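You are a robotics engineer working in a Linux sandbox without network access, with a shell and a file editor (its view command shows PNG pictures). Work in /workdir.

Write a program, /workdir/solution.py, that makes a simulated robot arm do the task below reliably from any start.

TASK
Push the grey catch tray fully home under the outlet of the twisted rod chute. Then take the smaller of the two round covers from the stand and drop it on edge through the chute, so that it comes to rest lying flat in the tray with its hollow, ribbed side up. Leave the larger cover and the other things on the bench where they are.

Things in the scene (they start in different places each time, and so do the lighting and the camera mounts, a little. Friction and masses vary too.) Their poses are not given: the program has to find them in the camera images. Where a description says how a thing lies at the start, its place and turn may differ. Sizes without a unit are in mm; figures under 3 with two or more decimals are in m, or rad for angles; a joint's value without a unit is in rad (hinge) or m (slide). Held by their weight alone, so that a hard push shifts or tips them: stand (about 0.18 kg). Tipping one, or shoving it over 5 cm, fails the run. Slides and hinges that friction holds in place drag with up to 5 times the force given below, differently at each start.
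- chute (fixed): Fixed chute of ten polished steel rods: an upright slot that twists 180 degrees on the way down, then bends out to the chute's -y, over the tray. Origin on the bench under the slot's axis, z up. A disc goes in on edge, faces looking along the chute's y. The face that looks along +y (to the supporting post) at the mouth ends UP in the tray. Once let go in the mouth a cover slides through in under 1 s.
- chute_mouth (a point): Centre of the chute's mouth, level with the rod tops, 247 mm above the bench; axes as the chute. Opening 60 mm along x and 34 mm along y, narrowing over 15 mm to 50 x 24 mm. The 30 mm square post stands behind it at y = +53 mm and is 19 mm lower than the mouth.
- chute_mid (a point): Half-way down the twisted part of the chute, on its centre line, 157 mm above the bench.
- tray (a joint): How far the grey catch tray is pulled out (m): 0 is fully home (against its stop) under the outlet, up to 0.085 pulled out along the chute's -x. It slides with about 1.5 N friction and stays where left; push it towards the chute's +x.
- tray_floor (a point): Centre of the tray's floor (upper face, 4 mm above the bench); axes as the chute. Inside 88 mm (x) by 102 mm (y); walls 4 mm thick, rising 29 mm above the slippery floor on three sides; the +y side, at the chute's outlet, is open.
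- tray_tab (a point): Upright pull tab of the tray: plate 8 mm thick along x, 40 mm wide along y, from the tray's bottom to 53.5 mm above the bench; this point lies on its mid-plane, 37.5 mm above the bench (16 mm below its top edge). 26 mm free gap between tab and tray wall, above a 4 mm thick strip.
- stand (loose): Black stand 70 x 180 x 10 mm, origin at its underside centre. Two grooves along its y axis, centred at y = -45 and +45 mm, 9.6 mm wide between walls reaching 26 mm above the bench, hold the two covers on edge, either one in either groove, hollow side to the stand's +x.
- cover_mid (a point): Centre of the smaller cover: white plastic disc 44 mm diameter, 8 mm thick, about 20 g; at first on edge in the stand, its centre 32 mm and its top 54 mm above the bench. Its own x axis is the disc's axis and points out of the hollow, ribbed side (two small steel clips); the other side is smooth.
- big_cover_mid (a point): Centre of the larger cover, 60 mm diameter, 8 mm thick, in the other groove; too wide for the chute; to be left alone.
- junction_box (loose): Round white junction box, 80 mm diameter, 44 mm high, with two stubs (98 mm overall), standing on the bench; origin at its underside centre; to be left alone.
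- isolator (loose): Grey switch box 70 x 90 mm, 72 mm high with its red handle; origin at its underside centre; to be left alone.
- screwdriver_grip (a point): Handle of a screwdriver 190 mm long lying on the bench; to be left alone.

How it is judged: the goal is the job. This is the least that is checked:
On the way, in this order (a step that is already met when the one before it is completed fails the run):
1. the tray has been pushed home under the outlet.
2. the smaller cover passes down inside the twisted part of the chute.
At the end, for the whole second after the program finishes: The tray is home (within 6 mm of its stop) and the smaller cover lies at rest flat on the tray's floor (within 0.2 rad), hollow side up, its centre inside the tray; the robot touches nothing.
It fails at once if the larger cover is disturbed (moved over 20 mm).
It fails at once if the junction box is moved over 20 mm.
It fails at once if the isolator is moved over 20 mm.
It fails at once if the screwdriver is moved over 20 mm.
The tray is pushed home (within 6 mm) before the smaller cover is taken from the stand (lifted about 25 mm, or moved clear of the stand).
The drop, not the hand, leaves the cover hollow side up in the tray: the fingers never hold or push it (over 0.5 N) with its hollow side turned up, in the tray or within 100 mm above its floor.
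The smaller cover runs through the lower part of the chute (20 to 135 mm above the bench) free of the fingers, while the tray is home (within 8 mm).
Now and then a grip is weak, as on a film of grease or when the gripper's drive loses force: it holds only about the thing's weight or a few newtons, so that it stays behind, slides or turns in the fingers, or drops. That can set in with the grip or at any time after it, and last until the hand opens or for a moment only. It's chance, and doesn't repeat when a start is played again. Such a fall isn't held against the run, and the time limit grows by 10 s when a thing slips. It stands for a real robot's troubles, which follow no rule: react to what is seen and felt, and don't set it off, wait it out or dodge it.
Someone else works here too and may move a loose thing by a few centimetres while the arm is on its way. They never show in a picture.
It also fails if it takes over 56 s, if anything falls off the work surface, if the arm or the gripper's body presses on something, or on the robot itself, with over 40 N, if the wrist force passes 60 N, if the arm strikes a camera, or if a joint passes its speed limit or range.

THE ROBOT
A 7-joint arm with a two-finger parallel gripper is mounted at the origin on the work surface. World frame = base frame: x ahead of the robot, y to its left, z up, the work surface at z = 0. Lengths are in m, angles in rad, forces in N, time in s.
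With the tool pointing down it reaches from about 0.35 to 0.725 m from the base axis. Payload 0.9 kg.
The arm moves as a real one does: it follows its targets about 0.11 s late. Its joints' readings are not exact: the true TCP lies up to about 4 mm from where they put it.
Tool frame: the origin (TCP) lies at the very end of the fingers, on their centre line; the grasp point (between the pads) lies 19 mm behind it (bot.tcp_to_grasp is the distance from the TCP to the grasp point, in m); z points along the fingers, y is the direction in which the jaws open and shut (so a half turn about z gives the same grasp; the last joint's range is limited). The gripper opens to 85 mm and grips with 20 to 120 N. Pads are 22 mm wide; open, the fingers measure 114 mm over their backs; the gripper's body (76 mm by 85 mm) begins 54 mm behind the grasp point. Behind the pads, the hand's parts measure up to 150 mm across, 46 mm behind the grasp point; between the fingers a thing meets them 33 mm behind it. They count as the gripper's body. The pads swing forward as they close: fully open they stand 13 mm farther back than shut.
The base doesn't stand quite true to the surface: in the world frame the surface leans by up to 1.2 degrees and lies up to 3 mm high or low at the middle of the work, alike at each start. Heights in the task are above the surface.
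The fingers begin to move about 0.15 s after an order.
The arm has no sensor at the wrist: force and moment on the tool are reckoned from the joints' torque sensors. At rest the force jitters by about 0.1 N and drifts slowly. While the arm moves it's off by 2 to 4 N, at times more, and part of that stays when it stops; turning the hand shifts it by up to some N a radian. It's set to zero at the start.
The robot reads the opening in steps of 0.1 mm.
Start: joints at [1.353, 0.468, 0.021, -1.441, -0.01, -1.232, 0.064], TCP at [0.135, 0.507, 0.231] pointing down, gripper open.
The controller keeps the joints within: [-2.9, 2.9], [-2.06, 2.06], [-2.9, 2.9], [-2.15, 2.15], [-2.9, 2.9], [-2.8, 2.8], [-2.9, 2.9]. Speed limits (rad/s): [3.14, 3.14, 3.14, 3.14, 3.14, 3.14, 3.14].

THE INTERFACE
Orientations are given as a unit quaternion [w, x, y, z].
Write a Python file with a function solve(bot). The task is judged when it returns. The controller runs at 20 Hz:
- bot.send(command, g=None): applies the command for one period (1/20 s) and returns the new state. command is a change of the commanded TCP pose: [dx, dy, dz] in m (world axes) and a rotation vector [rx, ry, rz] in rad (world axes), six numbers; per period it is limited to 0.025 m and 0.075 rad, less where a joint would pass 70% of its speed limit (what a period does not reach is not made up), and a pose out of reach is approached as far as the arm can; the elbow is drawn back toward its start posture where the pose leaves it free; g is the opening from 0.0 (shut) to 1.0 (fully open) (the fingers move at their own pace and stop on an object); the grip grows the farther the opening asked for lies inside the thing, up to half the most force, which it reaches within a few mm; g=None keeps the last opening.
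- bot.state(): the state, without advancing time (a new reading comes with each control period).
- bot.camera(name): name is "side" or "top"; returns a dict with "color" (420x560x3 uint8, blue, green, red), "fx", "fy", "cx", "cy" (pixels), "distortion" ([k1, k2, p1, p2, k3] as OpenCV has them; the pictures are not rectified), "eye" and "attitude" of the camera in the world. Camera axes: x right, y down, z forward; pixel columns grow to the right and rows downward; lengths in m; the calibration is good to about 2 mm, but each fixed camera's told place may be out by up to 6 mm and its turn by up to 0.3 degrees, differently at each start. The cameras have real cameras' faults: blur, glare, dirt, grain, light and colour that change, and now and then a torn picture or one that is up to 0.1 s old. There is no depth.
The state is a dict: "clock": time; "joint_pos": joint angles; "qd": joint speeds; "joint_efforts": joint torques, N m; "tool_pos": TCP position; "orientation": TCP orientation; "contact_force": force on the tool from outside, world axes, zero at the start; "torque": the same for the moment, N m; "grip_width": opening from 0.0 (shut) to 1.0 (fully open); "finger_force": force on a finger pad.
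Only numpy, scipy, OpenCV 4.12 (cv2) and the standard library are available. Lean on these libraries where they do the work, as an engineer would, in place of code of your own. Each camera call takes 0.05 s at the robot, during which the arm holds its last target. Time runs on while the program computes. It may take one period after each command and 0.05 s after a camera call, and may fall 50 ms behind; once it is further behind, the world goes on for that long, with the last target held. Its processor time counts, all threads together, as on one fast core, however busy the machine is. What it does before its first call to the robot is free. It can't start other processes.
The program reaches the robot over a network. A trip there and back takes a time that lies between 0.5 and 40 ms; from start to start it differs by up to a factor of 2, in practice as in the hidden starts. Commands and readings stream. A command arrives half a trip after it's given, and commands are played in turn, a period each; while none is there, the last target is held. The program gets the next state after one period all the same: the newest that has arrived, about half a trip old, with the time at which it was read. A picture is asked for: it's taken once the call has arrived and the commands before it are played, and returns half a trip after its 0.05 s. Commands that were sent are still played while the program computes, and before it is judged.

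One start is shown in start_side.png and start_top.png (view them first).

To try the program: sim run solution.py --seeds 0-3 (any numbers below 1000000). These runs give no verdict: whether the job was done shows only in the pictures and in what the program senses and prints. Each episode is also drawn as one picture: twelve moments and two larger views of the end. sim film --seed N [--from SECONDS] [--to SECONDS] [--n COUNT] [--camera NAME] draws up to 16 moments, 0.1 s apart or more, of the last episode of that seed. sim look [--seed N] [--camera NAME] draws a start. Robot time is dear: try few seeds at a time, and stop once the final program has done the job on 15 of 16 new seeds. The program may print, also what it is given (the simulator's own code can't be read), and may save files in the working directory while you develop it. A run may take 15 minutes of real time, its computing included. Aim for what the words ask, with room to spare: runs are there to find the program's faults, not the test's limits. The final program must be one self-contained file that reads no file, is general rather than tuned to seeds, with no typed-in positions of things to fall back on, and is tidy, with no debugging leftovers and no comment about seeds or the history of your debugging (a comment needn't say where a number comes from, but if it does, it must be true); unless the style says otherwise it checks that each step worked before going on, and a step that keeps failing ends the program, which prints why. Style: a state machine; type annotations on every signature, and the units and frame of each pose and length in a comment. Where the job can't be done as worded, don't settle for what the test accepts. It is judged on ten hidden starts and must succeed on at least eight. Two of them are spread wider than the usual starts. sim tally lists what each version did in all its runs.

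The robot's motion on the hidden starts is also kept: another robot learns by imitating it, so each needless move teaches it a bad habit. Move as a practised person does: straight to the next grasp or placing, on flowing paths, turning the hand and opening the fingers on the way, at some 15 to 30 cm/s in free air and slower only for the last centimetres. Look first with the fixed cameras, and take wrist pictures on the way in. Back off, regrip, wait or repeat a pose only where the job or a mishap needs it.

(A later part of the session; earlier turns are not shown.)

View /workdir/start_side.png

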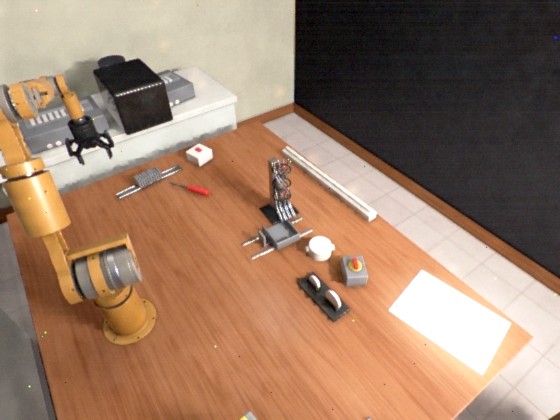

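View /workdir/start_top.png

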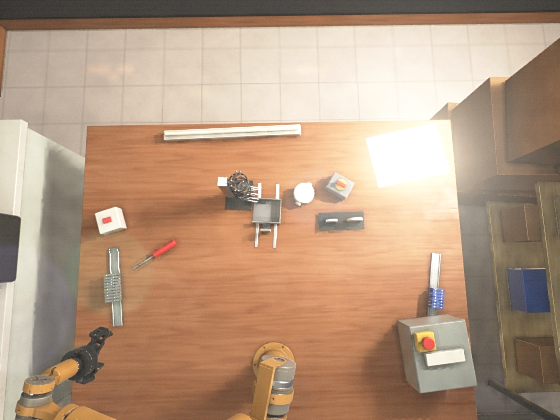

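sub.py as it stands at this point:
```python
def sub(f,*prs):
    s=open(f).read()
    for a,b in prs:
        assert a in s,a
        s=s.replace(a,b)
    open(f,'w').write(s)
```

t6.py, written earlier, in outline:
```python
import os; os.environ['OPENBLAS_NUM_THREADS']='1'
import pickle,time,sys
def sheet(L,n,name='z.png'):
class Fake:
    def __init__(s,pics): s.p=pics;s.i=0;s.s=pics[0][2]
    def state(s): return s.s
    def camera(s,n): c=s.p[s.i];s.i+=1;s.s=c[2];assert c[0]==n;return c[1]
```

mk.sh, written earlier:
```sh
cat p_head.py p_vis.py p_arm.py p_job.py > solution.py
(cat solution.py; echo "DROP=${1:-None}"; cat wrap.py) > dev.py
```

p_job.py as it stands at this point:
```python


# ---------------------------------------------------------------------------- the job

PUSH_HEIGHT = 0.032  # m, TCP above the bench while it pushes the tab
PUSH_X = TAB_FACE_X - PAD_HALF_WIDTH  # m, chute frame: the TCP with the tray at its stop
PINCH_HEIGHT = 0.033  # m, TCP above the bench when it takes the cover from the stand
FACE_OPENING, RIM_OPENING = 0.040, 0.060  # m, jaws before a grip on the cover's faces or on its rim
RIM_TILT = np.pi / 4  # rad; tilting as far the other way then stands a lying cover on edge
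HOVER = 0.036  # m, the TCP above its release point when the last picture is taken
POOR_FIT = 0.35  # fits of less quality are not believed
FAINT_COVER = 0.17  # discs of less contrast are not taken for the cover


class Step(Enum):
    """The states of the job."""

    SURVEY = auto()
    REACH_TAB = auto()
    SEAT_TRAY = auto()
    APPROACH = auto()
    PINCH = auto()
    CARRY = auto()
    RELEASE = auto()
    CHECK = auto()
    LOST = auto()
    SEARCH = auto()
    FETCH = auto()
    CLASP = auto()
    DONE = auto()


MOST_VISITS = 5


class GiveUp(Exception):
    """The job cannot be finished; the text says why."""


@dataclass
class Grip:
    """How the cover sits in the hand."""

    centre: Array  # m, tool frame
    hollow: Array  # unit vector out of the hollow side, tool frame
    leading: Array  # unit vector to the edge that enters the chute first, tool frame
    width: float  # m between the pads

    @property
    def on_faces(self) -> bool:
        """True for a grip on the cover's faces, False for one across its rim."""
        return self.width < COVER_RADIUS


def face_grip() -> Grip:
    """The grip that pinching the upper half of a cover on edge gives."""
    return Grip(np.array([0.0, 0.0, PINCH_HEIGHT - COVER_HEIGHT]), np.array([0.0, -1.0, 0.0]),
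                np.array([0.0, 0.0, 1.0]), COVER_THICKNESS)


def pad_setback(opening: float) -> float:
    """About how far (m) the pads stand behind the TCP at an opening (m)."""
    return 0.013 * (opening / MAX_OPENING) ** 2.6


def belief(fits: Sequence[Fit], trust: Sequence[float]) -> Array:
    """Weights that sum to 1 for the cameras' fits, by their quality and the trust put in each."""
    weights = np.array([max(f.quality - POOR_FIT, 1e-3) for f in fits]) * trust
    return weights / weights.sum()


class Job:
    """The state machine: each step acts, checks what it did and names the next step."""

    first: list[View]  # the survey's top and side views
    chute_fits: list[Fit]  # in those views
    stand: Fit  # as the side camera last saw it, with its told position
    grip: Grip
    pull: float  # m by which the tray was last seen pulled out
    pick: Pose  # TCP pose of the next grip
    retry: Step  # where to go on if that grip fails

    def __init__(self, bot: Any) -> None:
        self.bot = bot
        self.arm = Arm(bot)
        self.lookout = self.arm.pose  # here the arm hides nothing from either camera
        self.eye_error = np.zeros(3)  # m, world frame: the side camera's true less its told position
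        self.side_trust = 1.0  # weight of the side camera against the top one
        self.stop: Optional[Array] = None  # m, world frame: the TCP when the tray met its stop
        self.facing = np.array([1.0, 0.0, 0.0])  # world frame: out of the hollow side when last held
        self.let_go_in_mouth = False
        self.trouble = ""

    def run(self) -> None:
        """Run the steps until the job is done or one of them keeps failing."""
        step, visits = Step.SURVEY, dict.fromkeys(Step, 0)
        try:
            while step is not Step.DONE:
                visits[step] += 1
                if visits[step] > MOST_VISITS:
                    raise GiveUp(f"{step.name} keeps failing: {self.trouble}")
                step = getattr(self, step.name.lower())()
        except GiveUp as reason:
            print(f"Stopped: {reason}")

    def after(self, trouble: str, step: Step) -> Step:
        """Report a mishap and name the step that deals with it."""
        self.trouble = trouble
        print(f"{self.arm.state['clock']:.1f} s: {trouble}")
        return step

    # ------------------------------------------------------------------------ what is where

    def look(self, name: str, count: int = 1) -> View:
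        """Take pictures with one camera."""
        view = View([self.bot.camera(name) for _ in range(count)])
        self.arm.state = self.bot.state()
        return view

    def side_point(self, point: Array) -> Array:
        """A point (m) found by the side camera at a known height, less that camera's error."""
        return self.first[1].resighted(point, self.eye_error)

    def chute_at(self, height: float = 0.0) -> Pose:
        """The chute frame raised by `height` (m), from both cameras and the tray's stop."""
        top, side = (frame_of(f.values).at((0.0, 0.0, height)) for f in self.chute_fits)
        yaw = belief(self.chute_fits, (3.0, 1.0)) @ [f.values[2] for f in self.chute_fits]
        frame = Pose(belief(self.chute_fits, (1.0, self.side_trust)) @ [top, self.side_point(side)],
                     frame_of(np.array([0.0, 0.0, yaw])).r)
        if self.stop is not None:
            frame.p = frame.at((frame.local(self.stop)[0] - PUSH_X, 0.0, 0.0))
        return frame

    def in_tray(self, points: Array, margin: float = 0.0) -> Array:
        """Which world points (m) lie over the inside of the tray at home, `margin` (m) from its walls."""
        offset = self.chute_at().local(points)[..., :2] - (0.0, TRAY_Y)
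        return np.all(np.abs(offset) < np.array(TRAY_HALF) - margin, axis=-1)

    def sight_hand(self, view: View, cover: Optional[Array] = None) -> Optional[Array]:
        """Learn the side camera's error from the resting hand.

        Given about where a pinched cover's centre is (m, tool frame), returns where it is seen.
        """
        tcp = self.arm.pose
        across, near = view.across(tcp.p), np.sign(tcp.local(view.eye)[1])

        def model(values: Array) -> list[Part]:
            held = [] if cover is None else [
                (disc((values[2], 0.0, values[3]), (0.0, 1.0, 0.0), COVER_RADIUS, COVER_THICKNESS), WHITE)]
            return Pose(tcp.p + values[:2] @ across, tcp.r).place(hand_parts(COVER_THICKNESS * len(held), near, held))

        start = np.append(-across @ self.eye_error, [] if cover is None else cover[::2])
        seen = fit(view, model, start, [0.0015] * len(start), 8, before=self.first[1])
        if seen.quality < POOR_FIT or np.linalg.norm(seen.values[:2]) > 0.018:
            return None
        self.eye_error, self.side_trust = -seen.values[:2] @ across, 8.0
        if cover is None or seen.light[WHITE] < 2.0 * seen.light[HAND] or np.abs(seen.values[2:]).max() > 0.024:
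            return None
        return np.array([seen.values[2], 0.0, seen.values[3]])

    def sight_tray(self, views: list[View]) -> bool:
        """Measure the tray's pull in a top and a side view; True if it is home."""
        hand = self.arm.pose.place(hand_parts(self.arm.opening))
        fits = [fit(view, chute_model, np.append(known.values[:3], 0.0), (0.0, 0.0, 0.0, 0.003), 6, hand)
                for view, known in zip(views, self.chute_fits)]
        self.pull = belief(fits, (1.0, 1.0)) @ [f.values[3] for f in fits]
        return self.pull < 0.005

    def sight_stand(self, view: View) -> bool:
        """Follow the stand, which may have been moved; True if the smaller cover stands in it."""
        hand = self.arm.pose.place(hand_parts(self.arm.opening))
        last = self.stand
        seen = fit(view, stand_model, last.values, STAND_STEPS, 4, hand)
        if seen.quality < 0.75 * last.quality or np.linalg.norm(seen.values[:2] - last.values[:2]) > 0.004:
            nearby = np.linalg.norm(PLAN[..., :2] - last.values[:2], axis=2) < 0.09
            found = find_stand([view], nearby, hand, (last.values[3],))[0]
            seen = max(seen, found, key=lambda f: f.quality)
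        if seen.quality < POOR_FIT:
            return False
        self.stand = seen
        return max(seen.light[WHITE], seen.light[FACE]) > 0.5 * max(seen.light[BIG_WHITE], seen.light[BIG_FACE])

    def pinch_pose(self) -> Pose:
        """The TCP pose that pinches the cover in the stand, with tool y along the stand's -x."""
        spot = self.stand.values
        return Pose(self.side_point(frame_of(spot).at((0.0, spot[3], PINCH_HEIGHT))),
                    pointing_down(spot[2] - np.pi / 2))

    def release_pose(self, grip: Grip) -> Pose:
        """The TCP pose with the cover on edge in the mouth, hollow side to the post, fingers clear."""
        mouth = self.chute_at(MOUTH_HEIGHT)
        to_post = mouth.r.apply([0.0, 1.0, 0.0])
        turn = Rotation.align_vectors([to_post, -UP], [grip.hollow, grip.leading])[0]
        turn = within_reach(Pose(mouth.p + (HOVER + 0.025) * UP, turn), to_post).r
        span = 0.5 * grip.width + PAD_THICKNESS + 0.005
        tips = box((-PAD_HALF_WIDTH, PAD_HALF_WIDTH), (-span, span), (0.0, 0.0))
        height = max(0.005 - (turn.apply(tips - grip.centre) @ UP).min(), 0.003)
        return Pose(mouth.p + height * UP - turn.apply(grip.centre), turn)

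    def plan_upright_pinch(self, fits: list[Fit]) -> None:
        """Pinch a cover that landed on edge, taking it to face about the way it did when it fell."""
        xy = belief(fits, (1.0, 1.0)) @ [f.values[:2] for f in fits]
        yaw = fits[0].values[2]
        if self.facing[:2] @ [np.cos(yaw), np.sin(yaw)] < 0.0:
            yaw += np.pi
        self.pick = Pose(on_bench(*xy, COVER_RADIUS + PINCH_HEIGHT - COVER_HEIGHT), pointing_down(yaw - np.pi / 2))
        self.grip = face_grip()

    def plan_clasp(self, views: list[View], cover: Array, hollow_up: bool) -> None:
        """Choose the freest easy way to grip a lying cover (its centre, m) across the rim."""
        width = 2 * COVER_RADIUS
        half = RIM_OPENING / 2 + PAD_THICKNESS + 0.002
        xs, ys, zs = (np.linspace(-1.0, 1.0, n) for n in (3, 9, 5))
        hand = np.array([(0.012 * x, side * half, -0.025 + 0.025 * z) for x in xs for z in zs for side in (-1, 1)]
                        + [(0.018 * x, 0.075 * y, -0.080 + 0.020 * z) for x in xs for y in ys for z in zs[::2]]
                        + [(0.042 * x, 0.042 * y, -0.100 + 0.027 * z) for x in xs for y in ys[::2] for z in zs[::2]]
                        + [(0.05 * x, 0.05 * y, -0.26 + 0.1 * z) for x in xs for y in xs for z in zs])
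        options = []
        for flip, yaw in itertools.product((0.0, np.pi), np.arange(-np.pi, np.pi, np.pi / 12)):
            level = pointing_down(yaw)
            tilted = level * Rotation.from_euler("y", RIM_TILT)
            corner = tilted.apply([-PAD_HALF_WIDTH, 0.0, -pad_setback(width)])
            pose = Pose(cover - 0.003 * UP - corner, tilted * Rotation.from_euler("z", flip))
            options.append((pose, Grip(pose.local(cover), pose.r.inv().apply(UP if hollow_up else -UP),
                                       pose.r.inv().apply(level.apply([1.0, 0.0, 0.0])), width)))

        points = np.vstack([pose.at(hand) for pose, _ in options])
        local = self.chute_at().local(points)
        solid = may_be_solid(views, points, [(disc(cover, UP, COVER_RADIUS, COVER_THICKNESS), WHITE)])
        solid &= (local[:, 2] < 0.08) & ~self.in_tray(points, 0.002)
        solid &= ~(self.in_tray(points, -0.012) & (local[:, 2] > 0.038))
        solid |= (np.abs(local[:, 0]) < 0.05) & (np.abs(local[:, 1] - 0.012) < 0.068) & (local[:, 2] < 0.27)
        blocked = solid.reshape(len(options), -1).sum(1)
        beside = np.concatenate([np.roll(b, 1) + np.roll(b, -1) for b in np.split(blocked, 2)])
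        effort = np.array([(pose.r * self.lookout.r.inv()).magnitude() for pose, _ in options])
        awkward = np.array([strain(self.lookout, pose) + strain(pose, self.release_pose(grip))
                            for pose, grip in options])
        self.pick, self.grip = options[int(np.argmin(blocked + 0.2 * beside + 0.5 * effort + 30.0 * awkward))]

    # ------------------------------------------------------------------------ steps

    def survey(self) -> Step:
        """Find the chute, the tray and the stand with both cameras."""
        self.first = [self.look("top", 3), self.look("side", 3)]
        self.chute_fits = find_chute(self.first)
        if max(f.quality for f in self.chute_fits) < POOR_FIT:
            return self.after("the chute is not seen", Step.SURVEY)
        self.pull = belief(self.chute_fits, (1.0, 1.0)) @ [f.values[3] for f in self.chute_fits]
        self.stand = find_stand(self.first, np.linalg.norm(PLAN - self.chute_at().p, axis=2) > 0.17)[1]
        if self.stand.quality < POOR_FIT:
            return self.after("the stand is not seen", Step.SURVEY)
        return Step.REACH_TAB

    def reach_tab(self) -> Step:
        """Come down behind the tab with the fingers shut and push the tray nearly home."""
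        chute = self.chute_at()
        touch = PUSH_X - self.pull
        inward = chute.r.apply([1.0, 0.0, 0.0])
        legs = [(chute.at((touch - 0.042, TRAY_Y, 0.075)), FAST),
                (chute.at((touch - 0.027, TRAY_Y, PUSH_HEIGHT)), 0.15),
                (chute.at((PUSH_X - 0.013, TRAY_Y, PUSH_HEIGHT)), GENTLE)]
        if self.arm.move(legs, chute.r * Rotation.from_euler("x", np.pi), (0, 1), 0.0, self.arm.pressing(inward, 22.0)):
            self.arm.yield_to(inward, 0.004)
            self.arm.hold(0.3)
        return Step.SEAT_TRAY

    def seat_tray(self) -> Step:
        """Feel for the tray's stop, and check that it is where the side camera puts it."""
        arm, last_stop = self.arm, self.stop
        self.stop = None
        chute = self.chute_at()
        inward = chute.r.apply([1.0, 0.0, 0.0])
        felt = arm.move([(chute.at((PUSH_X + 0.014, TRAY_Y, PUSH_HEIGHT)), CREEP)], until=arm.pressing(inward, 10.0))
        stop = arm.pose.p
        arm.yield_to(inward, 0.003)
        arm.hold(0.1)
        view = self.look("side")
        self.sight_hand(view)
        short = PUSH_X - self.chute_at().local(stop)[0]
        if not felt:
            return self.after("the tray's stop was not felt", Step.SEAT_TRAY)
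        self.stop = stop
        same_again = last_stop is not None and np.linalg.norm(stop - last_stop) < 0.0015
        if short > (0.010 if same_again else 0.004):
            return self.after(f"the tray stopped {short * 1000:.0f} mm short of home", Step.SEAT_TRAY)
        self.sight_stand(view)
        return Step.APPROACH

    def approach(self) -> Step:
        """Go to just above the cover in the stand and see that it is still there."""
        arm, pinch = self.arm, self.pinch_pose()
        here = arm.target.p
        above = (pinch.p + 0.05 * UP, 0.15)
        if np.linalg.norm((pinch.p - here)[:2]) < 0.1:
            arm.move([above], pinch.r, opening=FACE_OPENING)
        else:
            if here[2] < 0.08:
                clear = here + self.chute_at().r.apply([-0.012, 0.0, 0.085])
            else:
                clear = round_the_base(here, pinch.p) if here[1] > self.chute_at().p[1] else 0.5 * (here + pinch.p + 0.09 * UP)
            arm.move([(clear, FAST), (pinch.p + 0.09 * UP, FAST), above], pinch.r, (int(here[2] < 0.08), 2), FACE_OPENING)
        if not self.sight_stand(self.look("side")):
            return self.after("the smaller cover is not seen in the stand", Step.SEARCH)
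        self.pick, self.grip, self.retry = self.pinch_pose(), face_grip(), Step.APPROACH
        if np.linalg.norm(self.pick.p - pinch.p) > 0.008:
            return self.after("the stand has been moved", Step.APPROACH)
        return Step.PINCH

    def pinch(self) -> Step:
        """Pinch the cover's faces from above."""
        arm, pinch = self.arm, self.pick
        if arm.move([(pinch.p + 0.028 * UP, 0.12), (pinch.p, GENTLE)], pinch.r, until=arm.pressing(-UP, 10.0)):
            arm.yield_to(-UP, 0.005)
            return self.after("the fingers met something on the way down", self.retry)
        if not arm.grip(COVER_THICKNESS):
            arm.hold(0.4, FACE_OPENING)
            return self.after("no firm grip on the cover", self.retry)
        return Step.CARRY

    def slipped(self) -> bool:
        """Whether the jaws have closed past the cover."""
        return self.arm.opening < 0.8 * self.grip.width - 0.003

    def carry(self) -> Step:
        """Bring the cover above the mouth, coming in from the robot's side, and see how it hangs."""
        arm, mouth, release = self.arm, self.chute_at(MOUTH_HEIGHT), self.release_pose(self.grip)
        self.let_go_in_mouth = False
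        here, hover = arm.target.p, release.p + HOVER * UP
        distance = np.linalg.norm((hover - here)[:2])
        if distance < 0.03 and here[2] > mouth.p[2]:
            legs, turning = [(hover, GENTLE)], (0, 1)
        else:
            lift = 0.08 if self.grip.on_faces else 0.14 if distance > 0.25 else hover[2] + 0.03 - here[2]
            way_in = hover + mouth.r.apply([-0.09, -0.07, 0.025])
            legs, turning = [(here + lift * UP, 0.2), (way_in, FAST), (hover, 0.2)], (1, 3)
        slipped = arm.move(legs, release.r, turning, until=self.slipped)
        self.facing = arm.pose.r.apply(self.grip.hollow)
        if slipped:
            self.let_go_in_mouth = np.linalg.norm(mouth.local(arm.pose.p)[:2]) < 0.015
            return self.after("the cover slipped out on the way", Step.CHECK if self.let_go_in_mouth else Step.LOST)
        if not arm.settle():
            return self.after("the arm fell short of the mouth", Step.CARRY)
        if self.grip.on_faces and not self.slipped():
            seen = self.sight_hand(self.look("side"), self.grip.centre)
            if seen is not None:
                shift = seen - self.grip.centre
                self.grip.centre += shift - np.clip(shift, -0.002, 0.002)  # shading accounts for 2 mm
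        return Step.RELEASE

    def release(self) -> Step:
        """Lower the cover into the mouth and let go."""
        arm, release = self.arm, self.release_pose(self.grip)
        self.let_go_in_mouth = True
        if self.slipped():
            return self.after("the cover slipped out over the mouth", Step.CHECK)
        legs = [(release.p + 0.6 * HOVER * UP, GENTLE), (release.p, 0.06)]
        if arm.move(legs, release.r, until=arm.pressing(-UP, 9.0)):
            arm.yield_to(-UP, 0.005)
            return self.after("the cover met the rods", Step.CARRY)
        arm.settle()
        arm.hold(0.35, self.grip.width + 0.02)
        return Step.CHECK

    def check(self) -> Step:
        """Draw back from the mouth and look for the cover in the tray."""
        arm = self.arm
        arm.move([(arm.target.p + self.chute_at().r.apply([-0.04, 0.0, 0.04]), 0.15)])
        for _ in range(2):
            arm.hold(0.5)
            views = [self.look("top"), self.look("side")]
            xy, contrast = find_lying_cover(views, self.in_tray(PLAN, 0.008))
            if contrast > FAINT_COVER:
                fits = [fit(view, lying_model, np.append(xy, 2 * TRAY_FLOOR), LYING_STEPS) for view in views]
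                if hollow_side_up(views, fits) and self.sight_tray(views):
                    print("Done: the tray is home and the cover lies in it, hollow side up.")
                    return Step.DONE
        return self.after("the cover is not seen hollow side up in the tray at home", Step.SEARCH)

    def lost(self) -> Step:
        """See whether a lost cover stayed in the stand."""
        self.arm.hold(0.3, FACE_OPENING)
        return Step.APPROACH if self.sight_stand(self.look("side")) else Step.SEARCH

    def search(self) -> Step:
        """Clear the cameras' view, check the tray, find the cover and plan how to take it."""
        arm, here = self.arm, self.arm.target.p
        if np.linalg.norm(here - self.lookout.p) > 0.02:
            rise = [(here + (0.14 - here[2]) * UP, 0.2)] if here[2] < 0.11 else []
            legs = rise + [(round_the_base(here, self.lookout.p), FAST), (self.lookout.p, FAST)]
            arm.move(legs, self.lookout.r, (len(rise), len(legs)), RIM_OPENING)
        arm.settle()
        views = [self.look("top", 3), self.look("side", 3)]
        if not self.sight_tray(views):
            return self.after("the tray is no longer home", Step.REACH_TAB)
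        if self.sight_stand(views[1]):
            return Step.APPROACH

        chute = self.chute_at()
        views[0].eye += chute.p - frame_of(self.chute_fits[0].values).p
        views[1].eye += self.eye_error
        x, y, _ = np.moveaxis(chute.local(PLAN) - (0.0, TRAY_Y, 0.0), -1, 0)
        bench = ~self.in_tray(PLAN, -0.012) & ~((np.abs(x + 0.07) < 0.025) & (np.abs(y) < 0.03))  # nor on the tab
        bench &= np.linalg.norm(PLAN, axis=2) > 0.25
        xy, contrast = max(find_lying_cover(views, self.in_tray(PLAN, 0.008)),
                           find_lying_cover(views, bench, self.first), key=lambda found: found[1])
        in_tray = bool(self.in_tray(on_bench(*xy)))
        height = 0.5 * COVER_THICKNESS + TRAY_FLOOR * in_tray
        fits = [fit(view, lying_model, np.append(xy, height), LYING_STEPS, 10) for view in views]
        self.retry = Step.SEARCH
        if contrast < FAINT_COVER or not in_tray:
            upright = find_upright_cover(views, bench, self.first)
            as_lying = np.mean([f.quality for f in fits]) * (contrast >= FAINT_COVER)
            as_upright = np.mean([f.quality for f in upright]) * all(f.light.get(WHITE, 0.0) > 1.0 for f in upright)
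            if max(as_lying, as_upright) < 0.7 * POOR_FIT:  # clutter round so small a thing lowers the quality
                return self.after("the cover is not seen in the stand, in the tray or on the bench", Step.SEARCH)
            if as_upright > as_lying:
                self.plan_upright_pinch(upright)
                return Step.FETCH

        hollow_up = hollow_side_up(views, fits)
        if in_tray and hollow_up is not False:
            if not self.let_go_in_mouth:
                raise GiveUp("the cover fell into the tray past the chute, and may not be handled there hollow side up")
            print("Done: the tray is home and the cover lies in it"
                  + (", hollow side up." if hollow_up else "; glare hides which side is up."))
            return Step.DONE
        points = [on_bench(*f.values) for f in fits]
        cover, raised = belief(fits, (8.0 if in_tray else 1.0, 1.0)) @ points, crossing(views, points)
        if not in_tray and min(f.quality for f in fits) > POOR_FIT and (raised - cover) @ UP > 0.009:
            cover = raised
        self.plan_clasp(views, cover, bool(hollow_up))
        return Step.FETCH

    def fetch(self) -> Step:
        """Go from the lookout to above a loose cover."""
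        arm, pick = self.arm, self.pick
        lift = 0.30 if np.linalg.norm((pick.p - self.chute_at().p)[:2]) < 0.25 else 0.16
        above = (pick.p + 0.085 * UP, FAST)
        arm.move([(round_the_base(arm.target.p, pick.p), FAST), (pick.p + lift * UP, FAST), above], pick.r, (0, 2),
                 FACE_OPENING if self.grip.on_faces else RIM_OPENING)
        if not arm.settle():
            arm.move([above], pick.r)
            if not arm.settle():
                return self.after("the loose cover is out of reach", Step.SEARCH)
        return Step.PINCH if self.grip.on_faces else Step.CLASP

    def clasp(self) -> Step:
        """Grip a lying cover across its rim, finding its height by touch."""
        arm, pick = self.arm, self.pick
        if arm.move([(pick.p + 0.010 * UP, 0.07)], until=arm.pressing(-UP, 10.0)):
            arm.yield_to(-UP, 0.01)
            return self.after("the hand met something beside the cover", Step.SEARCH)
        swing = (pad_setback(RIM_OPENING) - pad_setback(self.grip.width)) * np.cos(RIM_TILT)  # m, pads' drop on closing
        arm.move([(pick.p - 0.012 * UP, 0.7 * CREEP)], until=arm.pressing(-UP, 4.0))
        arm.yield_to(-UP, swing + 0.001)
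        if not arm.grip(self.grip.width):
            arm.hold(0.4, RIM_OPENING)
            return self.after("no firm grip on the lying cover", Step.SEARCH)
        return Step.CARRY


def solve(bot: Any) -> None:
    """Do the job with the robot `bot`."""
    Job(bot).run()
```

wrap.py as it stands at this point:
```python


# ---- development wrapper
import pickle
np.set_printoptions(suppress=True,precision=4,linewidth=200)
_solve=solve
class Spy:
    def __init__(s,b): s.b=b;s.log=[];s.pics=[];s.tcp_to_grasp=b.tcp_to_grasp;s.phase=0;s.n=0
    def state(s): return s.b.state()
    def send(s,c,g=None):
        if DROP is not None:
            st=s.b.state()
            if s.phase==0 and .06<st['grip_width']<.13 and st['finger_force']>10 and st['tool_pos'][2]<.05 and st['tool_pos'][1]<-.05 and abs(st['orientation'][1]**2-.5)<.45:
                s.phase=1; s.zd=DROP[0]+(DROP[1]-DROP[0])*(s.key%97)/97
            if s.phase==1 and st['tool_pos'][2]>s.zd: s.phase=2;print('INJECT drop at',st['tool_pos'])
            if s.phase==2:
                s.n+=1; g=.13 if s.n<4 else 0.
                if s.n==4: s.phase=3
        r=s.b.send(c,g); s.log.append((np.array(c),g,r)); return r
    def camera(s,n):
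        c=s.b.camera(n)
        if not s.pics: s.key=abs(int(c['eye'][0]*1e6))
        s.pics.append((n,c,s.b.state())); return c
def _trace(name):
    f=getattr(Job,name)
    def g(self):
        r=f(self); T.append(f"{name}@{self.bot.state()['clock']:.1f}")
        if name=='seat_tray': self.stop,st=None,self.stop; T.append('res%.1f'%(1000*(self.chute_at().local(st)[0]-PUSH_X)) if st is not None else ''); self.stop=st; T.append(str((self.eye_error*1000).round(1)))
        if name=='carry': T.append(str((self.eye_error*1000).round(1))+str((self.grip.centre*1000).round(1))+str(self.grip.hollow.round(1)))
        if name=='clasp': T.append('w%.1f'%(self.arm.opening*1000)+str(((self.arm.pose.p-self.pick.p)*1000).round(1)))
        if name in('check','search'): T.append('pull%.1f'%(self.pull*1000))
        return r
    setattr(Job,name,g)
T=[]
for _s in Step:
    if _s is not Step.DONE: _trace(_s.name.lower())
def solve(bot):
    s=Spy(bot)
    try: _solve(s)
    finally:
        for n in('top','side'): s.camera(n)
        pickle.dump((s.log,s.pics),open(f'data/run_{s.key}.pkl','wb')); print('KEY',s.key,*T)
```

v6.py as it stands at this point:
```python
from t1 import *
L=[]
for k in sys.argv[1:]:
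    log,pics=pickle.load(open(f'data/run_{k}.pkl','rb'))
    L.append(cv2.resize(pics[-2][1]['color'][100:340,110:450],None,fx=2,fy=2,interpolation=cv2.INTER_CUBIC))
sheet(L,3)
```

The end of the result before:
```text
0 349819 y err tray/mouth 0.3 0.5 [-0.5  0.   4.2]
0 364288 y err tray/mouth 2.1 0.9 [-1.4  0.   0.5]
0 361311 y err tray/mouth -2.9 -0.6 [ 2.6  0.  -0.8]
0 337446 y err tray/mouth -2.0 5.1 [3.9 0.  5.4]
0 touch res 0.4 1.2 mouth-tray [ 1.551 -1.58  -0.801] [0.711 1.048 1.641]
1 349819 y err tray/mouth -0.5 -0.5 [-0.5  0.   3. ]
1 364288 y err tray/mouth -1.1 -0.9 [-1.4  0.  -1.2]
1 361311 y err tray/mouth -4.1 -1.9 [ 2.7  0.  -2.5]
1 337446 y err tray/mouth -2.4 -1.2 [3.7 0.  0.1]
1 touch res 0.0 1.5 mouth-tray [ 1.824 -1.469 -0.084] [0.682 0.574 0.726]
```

```bash
cd /workdir; python3 - <<'E'
from sub import sub
sub('p_job.py',("        seen = fit(view, model, start, [0.0015] * len(start), 8, before=self.first[1])","""        beyond = tcp.place([(disc((0.0, 0.0, -0.27), (0.0, 0.0, 1.0), 0.025, 0.04), WRIST)])  # the arm goes on here
        seen = fit(view, model, start, [0.0015] * len(start), 8, beyond, self.first[1])"""),
("""        self.sight_stand(view)
        return Step.APPROACH
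""","""        if not self.sight_stand(view):
            return self.after("the smaller cover is not seen in the stand", Step.SEARCH)
        return Step.APPROACH
"""))
s=open('p_job.py').read()
a=s.index("        here = arm.target.p\n        above = (pinch");b=s.index('        if not self.sight_stand(self.look("side")):\n            return self.after')
s=s[:a]+'''        here, over = arm.target.p, pinch.p + 0.09 * UP
        legs, turn_from = [(over, FAST), (pinch.p + 0.05 * UP, 0.15)], 0
        if np.linalg.norm((pinch.p - here)[:2]) < 0.1:
            legs = legs[1:]
        elif here[2] < 0.08:  # from behind the tab
            legs, turn_from = [(here + self.chute_at().r.apply([-0.012, 0.0, 0.085]), FAST)] + legs, 1
        elif np.linalg.norm(here - self.lookout.p) < 0.02:
            legs = [(round_the_base(here, over), FAST)] + legs
        arm.move(legs, pinch.r, (turn_from, max(len(legs) - 1, 1)), FACE_OPENING)
'''+s[b:]
s=s.replace("rise = [(here + (0.14 - here[2]) * UP, 0.2)] if here[2] < 0.11 else []","rise = [(here + (0.16 - here[2]) * UP, 0.2)] if here[2] < 0.11 else []")
open('p_job.py','w').write(s)
E
sh mk.sh; rm -f pics/look*; for i in $(seq 200 229); do sim look --seed $i --camera side >/dev/null; done; python3 - <<'E'
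import cv2,glob,numpy as np,os
L=[cv2.imread(f)[110:390,150:470] for f in sorted(glob.glob('pics/look*'),key=os.path.getmtime)]
print(len(L));L+=[L[0]*0]*(-len(L)%6)
cv2.imwrite('z.png',np.vstack([np.hstack(L[i:i+6]) for i in range(0,len(L),6)]))
E
```

View /workdir/z.png

```text
30
```

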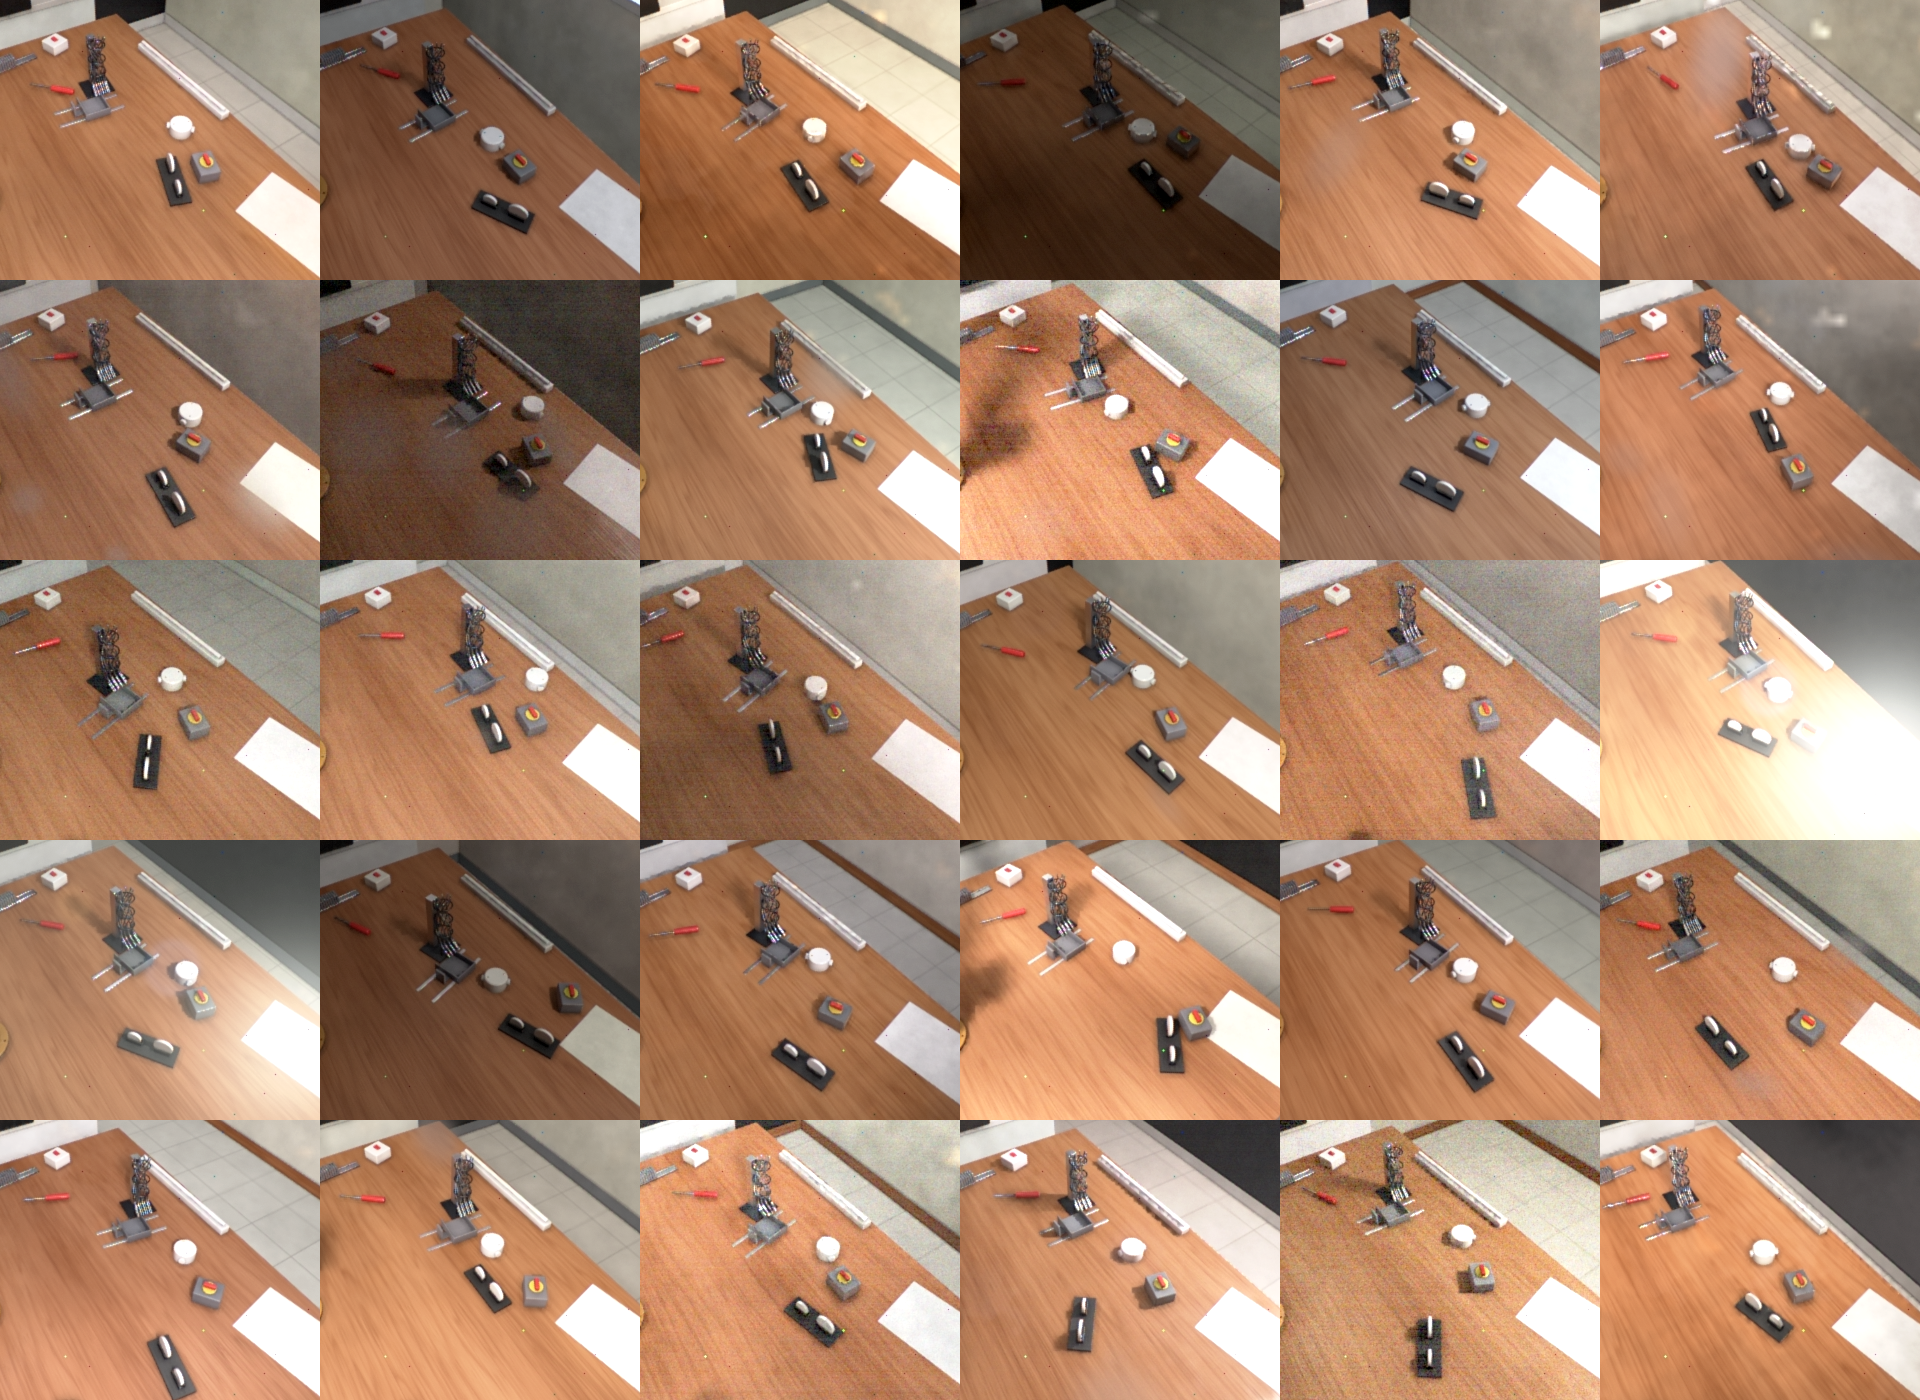

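```bash
cd /workdir; sed -i "s/        if name=='clasp'/        if name in('survey','approach'): T.append('q'+str(np.round([f.quality for f in self.chute_fits+[self.stand]],2)))\n&/" wrap.py; sh mk.sh; sim run dev.py --seeds 203,207,208,217,221 2>&1| grep -v drawn
```

```text
seed 203: ran (17.56 s, 0.97 s of it while the program computed)
  peaks (forces smoothed over 0.04 s; joint_speed as a share of its limit): {'wrist_N': 18.36, 'joint_speed': 0.27}
  printed:
    Done: the tray is home and the cover lies in it, hollow side up.
    KEY 369569 survey@1.4 q[0.75 0.5  0.8 ] reach_tab@5.0 seat_tray@6.5 res-1.8 [-2.9 -0.8 -2.3] approach@8.8 q[0.75 0.5  0.82] pinch@10.0 carry@13.2 [-2.4 -1.5 -3.8][1.9 0.  1. ][ 0. -1.  0.] release@14.7 check@16.1 pull-0.4
seed 207: ran (17.99 s, 0.97 s of it while the program computed)
  peaks (forces smoothed over 0.04 s; joint_speed as a share of its limit): {'wrist_N': 25.09, 'joint_speed': 0.28}
  printed:
    Done: the tray is home and the cover lies in it, hollow side up.
    KEY 362737 survey@1.4 q[0.69 0.43 0.61] reach_tab@5.3 seat_tray@7.4 res1.2 [ 4.5 -5.6 -1.7] approach@9.6 q[0.69 0.43 0.58] pinch@10.9 carry@13.9 [ 6.5 -5.3 -0.3][ 2.2  0.  -1.7][ 0. -1.  0.] release@15.2 check@16.5 pull0.5
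seed 208: ran (17.63 s, 0.8 s of it while the program computed)
  peaks (forces smoothed over 0.04 s; joint_speed as a share of its limit): {'wrist_N': 17.79, 'joint_speed': 0.31}
  printed:
    Done: the tray is home and the cover lies in it, hollow side up.
    KEY 368804 survey@1.2 q[0.72 0.49 0.86] reach_tab@5.1 seat_tray@6.6 res-2.4 [-6.5  1.3 -2.5] approach@9.2 q[0.72 0.49 0.84] pinch@10.4 carry@13.5 [-4.7 -1.1 -5.3][5.7 0.  1. ][ 0. -1.  0.] release@14.8 check@16.1 pull0.4
seed 217: ran (16.81 s, 0.88 s of it while the program computed)
  peaks (forces smoothed over 0.04 s; joint_speed as a share of its limit): {'wrist_N': 25.15, 'joint_speed': 0.21}
  printed:
    Done: the tray is home and the cover lies in it, hollow side up.
    KEY 346606 survey@1.2 q[0.75 0.5  0.86] reach_tab@4.9 seat_tray@6.6 res-0.9 [ 3.3 -0.9  1.1] approach@8.5 q[0.75 0.5  0.87] pinch@9.8 carry@12.9 [ 3.  -2.1  0.1][-0.5  0.   0.5][ 0. -1.  0.] release@14.0 check@15.3 pull-0.2
seed 221: ran (18.5 s, 0.73 s of it while the program computed)
  peaks (forces smoothed over 0.04 s; joint_speed as a share of its limit): {'wrist_N': 25.98, 'joint_speed': 0.29}
  printed:
    Done: the tray is home and the cover lies in it, hollow side up.
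    KEY 331589 survey@1.2 q[0.78 0.66 0.75] reach_tab@4.4 seat_tray@6.1 res0.4 [-3.9  2.4  0.3] approach@9.2 q[0.78 0.66 0.89] pinch@10.4 carry@14.5 [-0.7  1.6  1.6][ 0.   0.  -3.4][ 0. -1.  0.] release@15.6 check@17.0 pull-0.8
5 run
```

```bash
cd /workdir; python3 - <<'E'
from sub import sub
sub('p_job.py',("np.array([max(f.quality - POOR_FIT, 1e-3) for f in fits]) * trust","np.clip([f.quality - POOR_FIT for f in fits], 1e-3, 0.15) * trust"))
E
sh mk.sh; cat > ends.py <<'E'
from t6 import *
L=[]
for k in sys.argv[1:]:
    log,pics=pickle.load(open(f'data/run_{k}.pkl','rb')); J=Job(Fake(pics)); J.survey(); v=View([pics[-2][1]]); v0=J.first[0]
    F=frame_of(J.chute_fits[0].values); gx,gy=np.meshgrid(np.arange(.09,-.11,-.0007),np.arange(.0,-.18,-.0007),indexing='ij')
    im=cv2.remap(v.image,v.project(F.at(np.stack([gx,gy,0*gx+.01],-1))).astype('f4'),None,cv2.INTER_CUBIC)
    s0=J.stand.values; J.arm.state=pics[-1][2]
    # difference picture of the loose things, first against last
    w=np.s_[130:290,270:420]; a,b=v0.image[w],v.image[w]; d=cv2.resize(np.dstack([a[...,0],b[...,0],b[...,0]]),(257,286))
    cv2.putText(im,k,(3,14),0,.5,(0,255,0)); L.append(np.hstack([im[:286,:257],d]))
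sheet(L,4)
E
python3 ends.py 369569 362737 368804 346606 331589 349819 364288 361311 337446 367344 327186 362136
sh mk.sh "(.034,.035)"; sim run dev.py --seeds 20 | grep -v drawn; sh mk.sh "(.05,.31)"; sim run dev.py --seeds 21-26 | grep -v drawn
```

View /workdir/z.png

```text
seed 20: ran (30.52 s, 1.22 s of it while the program computed)
  peaks (forces smoothed over 0.04 s; joint_speed as a share of its limit): {'wrist_N': 19.71, 'joint_speed': 0.5}
  printed:
    INJECT drop at [ 0.4919 -0.2423  0.0375]
    10.2 s: the cover slipped out on the way
    Done: the tray is home and the cover lies in it, hollow side up.
    KEY 362382 survey@1.2 q[0.78 0.63 0.83] reach_tab@4.4 seat_tray@6.0 res-1.8 [-1.3  4.1  3.2] approach@8.2 q[0.78 0.63 0.83] pinch@9.5 carry@10.2 [-1.3  4.1  3.2][0. 0. 1.][ 0. -1.  0.] lost@10.5 search@15.2 pull0.0 fetch@19.4 clasp@22.8 w40.7[-0.1  0.7 -1.8] carry@26.6 [-1.3  4.1  3.2][ 8.9  0.  -4.5][-0.7 -0.  -0.7] release@27.7 check@29.1 pull0.5
1 run
seed 21: ran (31.89 s, 1.36 s of it while the program computed)
  peaks (forces smoothed over 0.04 s; joint_speed as a share of its limit): {'wrist_N': 19.06, 'joint_speed': 0.43}
  printed:
    INJECT drop at [ 0.4617 -0.2035  0.121 ]
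    11.2 s: the cover slipped out on the way
    Done: the tray is home and the cover lies in it, hollow side up.
    KEY 362125 survey@1.4 q[0.71 0.48 0.79] reach_tab@4.8 seat_tray@6.4 res-0.2 [3.5 3.  4.1] approach@8.8 q[0.71 0.48 0.77] pinch@10.1 carry@11.2 [3.5 3.  4.1][0. 0. 1.][ 0. -1.  0.] lost@11.6 search@15.8 pull-1.1 fetch@19.7 clasp@23.2 w40.6[-0.5  0.7 -1.7] carry@27.9 [3.5 3.  4.1][-8.9 -0.  -4.5][-0.7 -0.   0.7] release@29.0 check@30.4 pull-2.6
seed 22: ran (32.11 s, 1.32 s of it while the program computed)
  peaks (forces smoothed over 0.04 s; joint_speed as a share of its limit): {'wrist_N': 19.66, 'joint_speed': 0.4}
  printed:
    INJECT drop at [ 0.531  -0.1844  0.2229]
    12.6 s: the cover slipped out on the way
    Done: the tray is home and the cover lies in it, hollow side up.
    KEY 335004 survey@1.4 q[0.69 0.61 0.73] reach_tab@5.0 seat_tray@6.7 res-3.8 [ 4.1 -1.4  0.9] approach@9.2 q[0.69 0.61 0.71] pinch@10.5 carry@12.6 [ 4.1 -1.4  0.9][0. 0. 1.][ 0. -1.  0.] lost@13.0 search@16.8 pull1.6 fetch@20.8 clasp@24.2 w40.7[-0.7  0.3 -1.8] carry@28.1 [ 4.1 -1.4  0.9][ 8.9 -0.  -4.5][-0.7 -0.  -0.7] release@29.2 check@30.6 pull0.8
seed 23: ran (31.43 s, 1.26 s of it while the program computed)
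  peaks (forces smoothed over 0.04 s; joint_speed as a share of its limit): {'wrist_N': 18.59, 'joint_speed': 0.46}
  printed:
    INJECT drop at [ 0.5449 -0.1845  0.1767]
    12.2 s: the cover slipped out on the way
    27.4 s: the arm fell short of the mouth
    Done: the tray is home and the cover lies in it, hollow side up.
    KEY 352642 survey@1.3 q[0.76 0.64 0.78] reach_tab@4.5 seat_tray@6.4 res1.7 [7.1 0.1 3.6] approach@9.2 q[0.76 0.64 0.77] pinch@10.5 carry@12.2 [7.1 0.1 3.6][0. 0. 1.][ 0. -1.  0.] lost@12.6 search@16.5 pull-0.5 fetch@19.9 clasp@23.4 w40.7[-0.8  0.7 -1.8] carry@27.4 [7.1 0.1 3.6][-8.9 -0.  -4.5][-0.7 -0.   0.7] carry@27.5 [7.1 0.1 3.6][-8.9 -0.  -4.5][-0.7 -0.   0.7] release@28.6 check@30.0 pull-0.4
seed 24: ran (30.28 s, 1.23 s of it while the program computed)
  peaks (forces smoothed over 0.04 s; joint_speed as a share of its limit): {'wrist_N': 24.8, 'joint_speed': 0.34}
  printed:
    INJECT drop at [ 0.5115 -0.0973  0.1783]
    11.8 s: the cover slipped out on the way
    Done: the tray is home and the cover lies in it, hollow side up.
    KEY 352252 survey@1.3 q[0.73 0.54 0.88] reach_tab@4.9 seat_tray@6.8 res-1.9 [0.9 4.2 3.9] approach@9.0 q[0.73 0.54 0.87] pinch@10.3 carry@11.8 [0.9 4.2 3.9][0. 0. 1.][ 0. -1.  0.] lost@12.2 search@15.9 pull0.1 fetch@19.3 clasp@22.8 w40.8[-0.7  0.1 -1.8] carry@26.3 [0.9 4.2 3.9][ 8.9 -0.  -4.5][0.7 0.  0.7] release@27.4 check@28.8 pull-0.4
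seed 25: ran (31.0 s, 1.2 s of it while the program computed)
  peaks (forces smoothed over 0.04 s; joint_speed as a share of its limit): {'wrist_N': 24.51, 'joint_speed': 0.39}
  printed:
    INJECT drop at [ 0.4832 -0.1309  0.2754]
    13.1 s: the cover slipped out on the way
    Done: the tray is home and the cover lies in it, hollow side up.
    KEY 337545 survey@1.2 q[0.73 0.65 0.93] reach_tab@4.8 seat_tray@6.5 res1.6 [-4.6 -1.7 -3.3] approach@9.4 q[0.73 0.65 0.86] pinch@10.7 carry@13.1 [-4.6 -1.7 -3.3][0. 0. 1.][ 0. -1.  0.] lost@13.5 search@17.4 pull-2.2 fetch@19.9 clasp@23.4 w40.3[ 0.1  0.1 -2. ] carry@27.1 [-4.6 -1.7 -3.3][ 8.9 -0.  -4.5][0.7 0.  0.7] release@28.2 check@29.5 pull-2.7
seed 26: ran (26.97 s, 1.1 s of it while the program computed)
  peaks (forces smoothed over 0.04 s; joint_speed as a share of its limit): {'wrist_N': 17.57, 'joint_speed': 0.41}
  printed:
    INJECT drop at [ 0.5704 -0.2344  0.1159]
    11.0 s: the cover slipped out on the way
    Done: the tray is home and the cover lies in it, hollow side up.
    KEY 366489 survey@1.1 q[0.83 0.61 0.86] reach_tab@4.7 seat_tray@6.5 res-0.8 [0.4 0.2 0.4] approach@8.7 q[0.83 0.61 0.84] pinch@9.9 carry@11.0 [0.4 0.2 0.4][0. 0. 1.][ 0. -1.  0.] lost@11.4 search@15.6 pull-1.0 fetch@19.0 pinch@20.6 carry@23.1 [ 1.7 -1.  -0. ][-6.1  0.   1. ][ 0. -1.  0.] release@24.1 check@25.5 pull-1.2
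6 run
```

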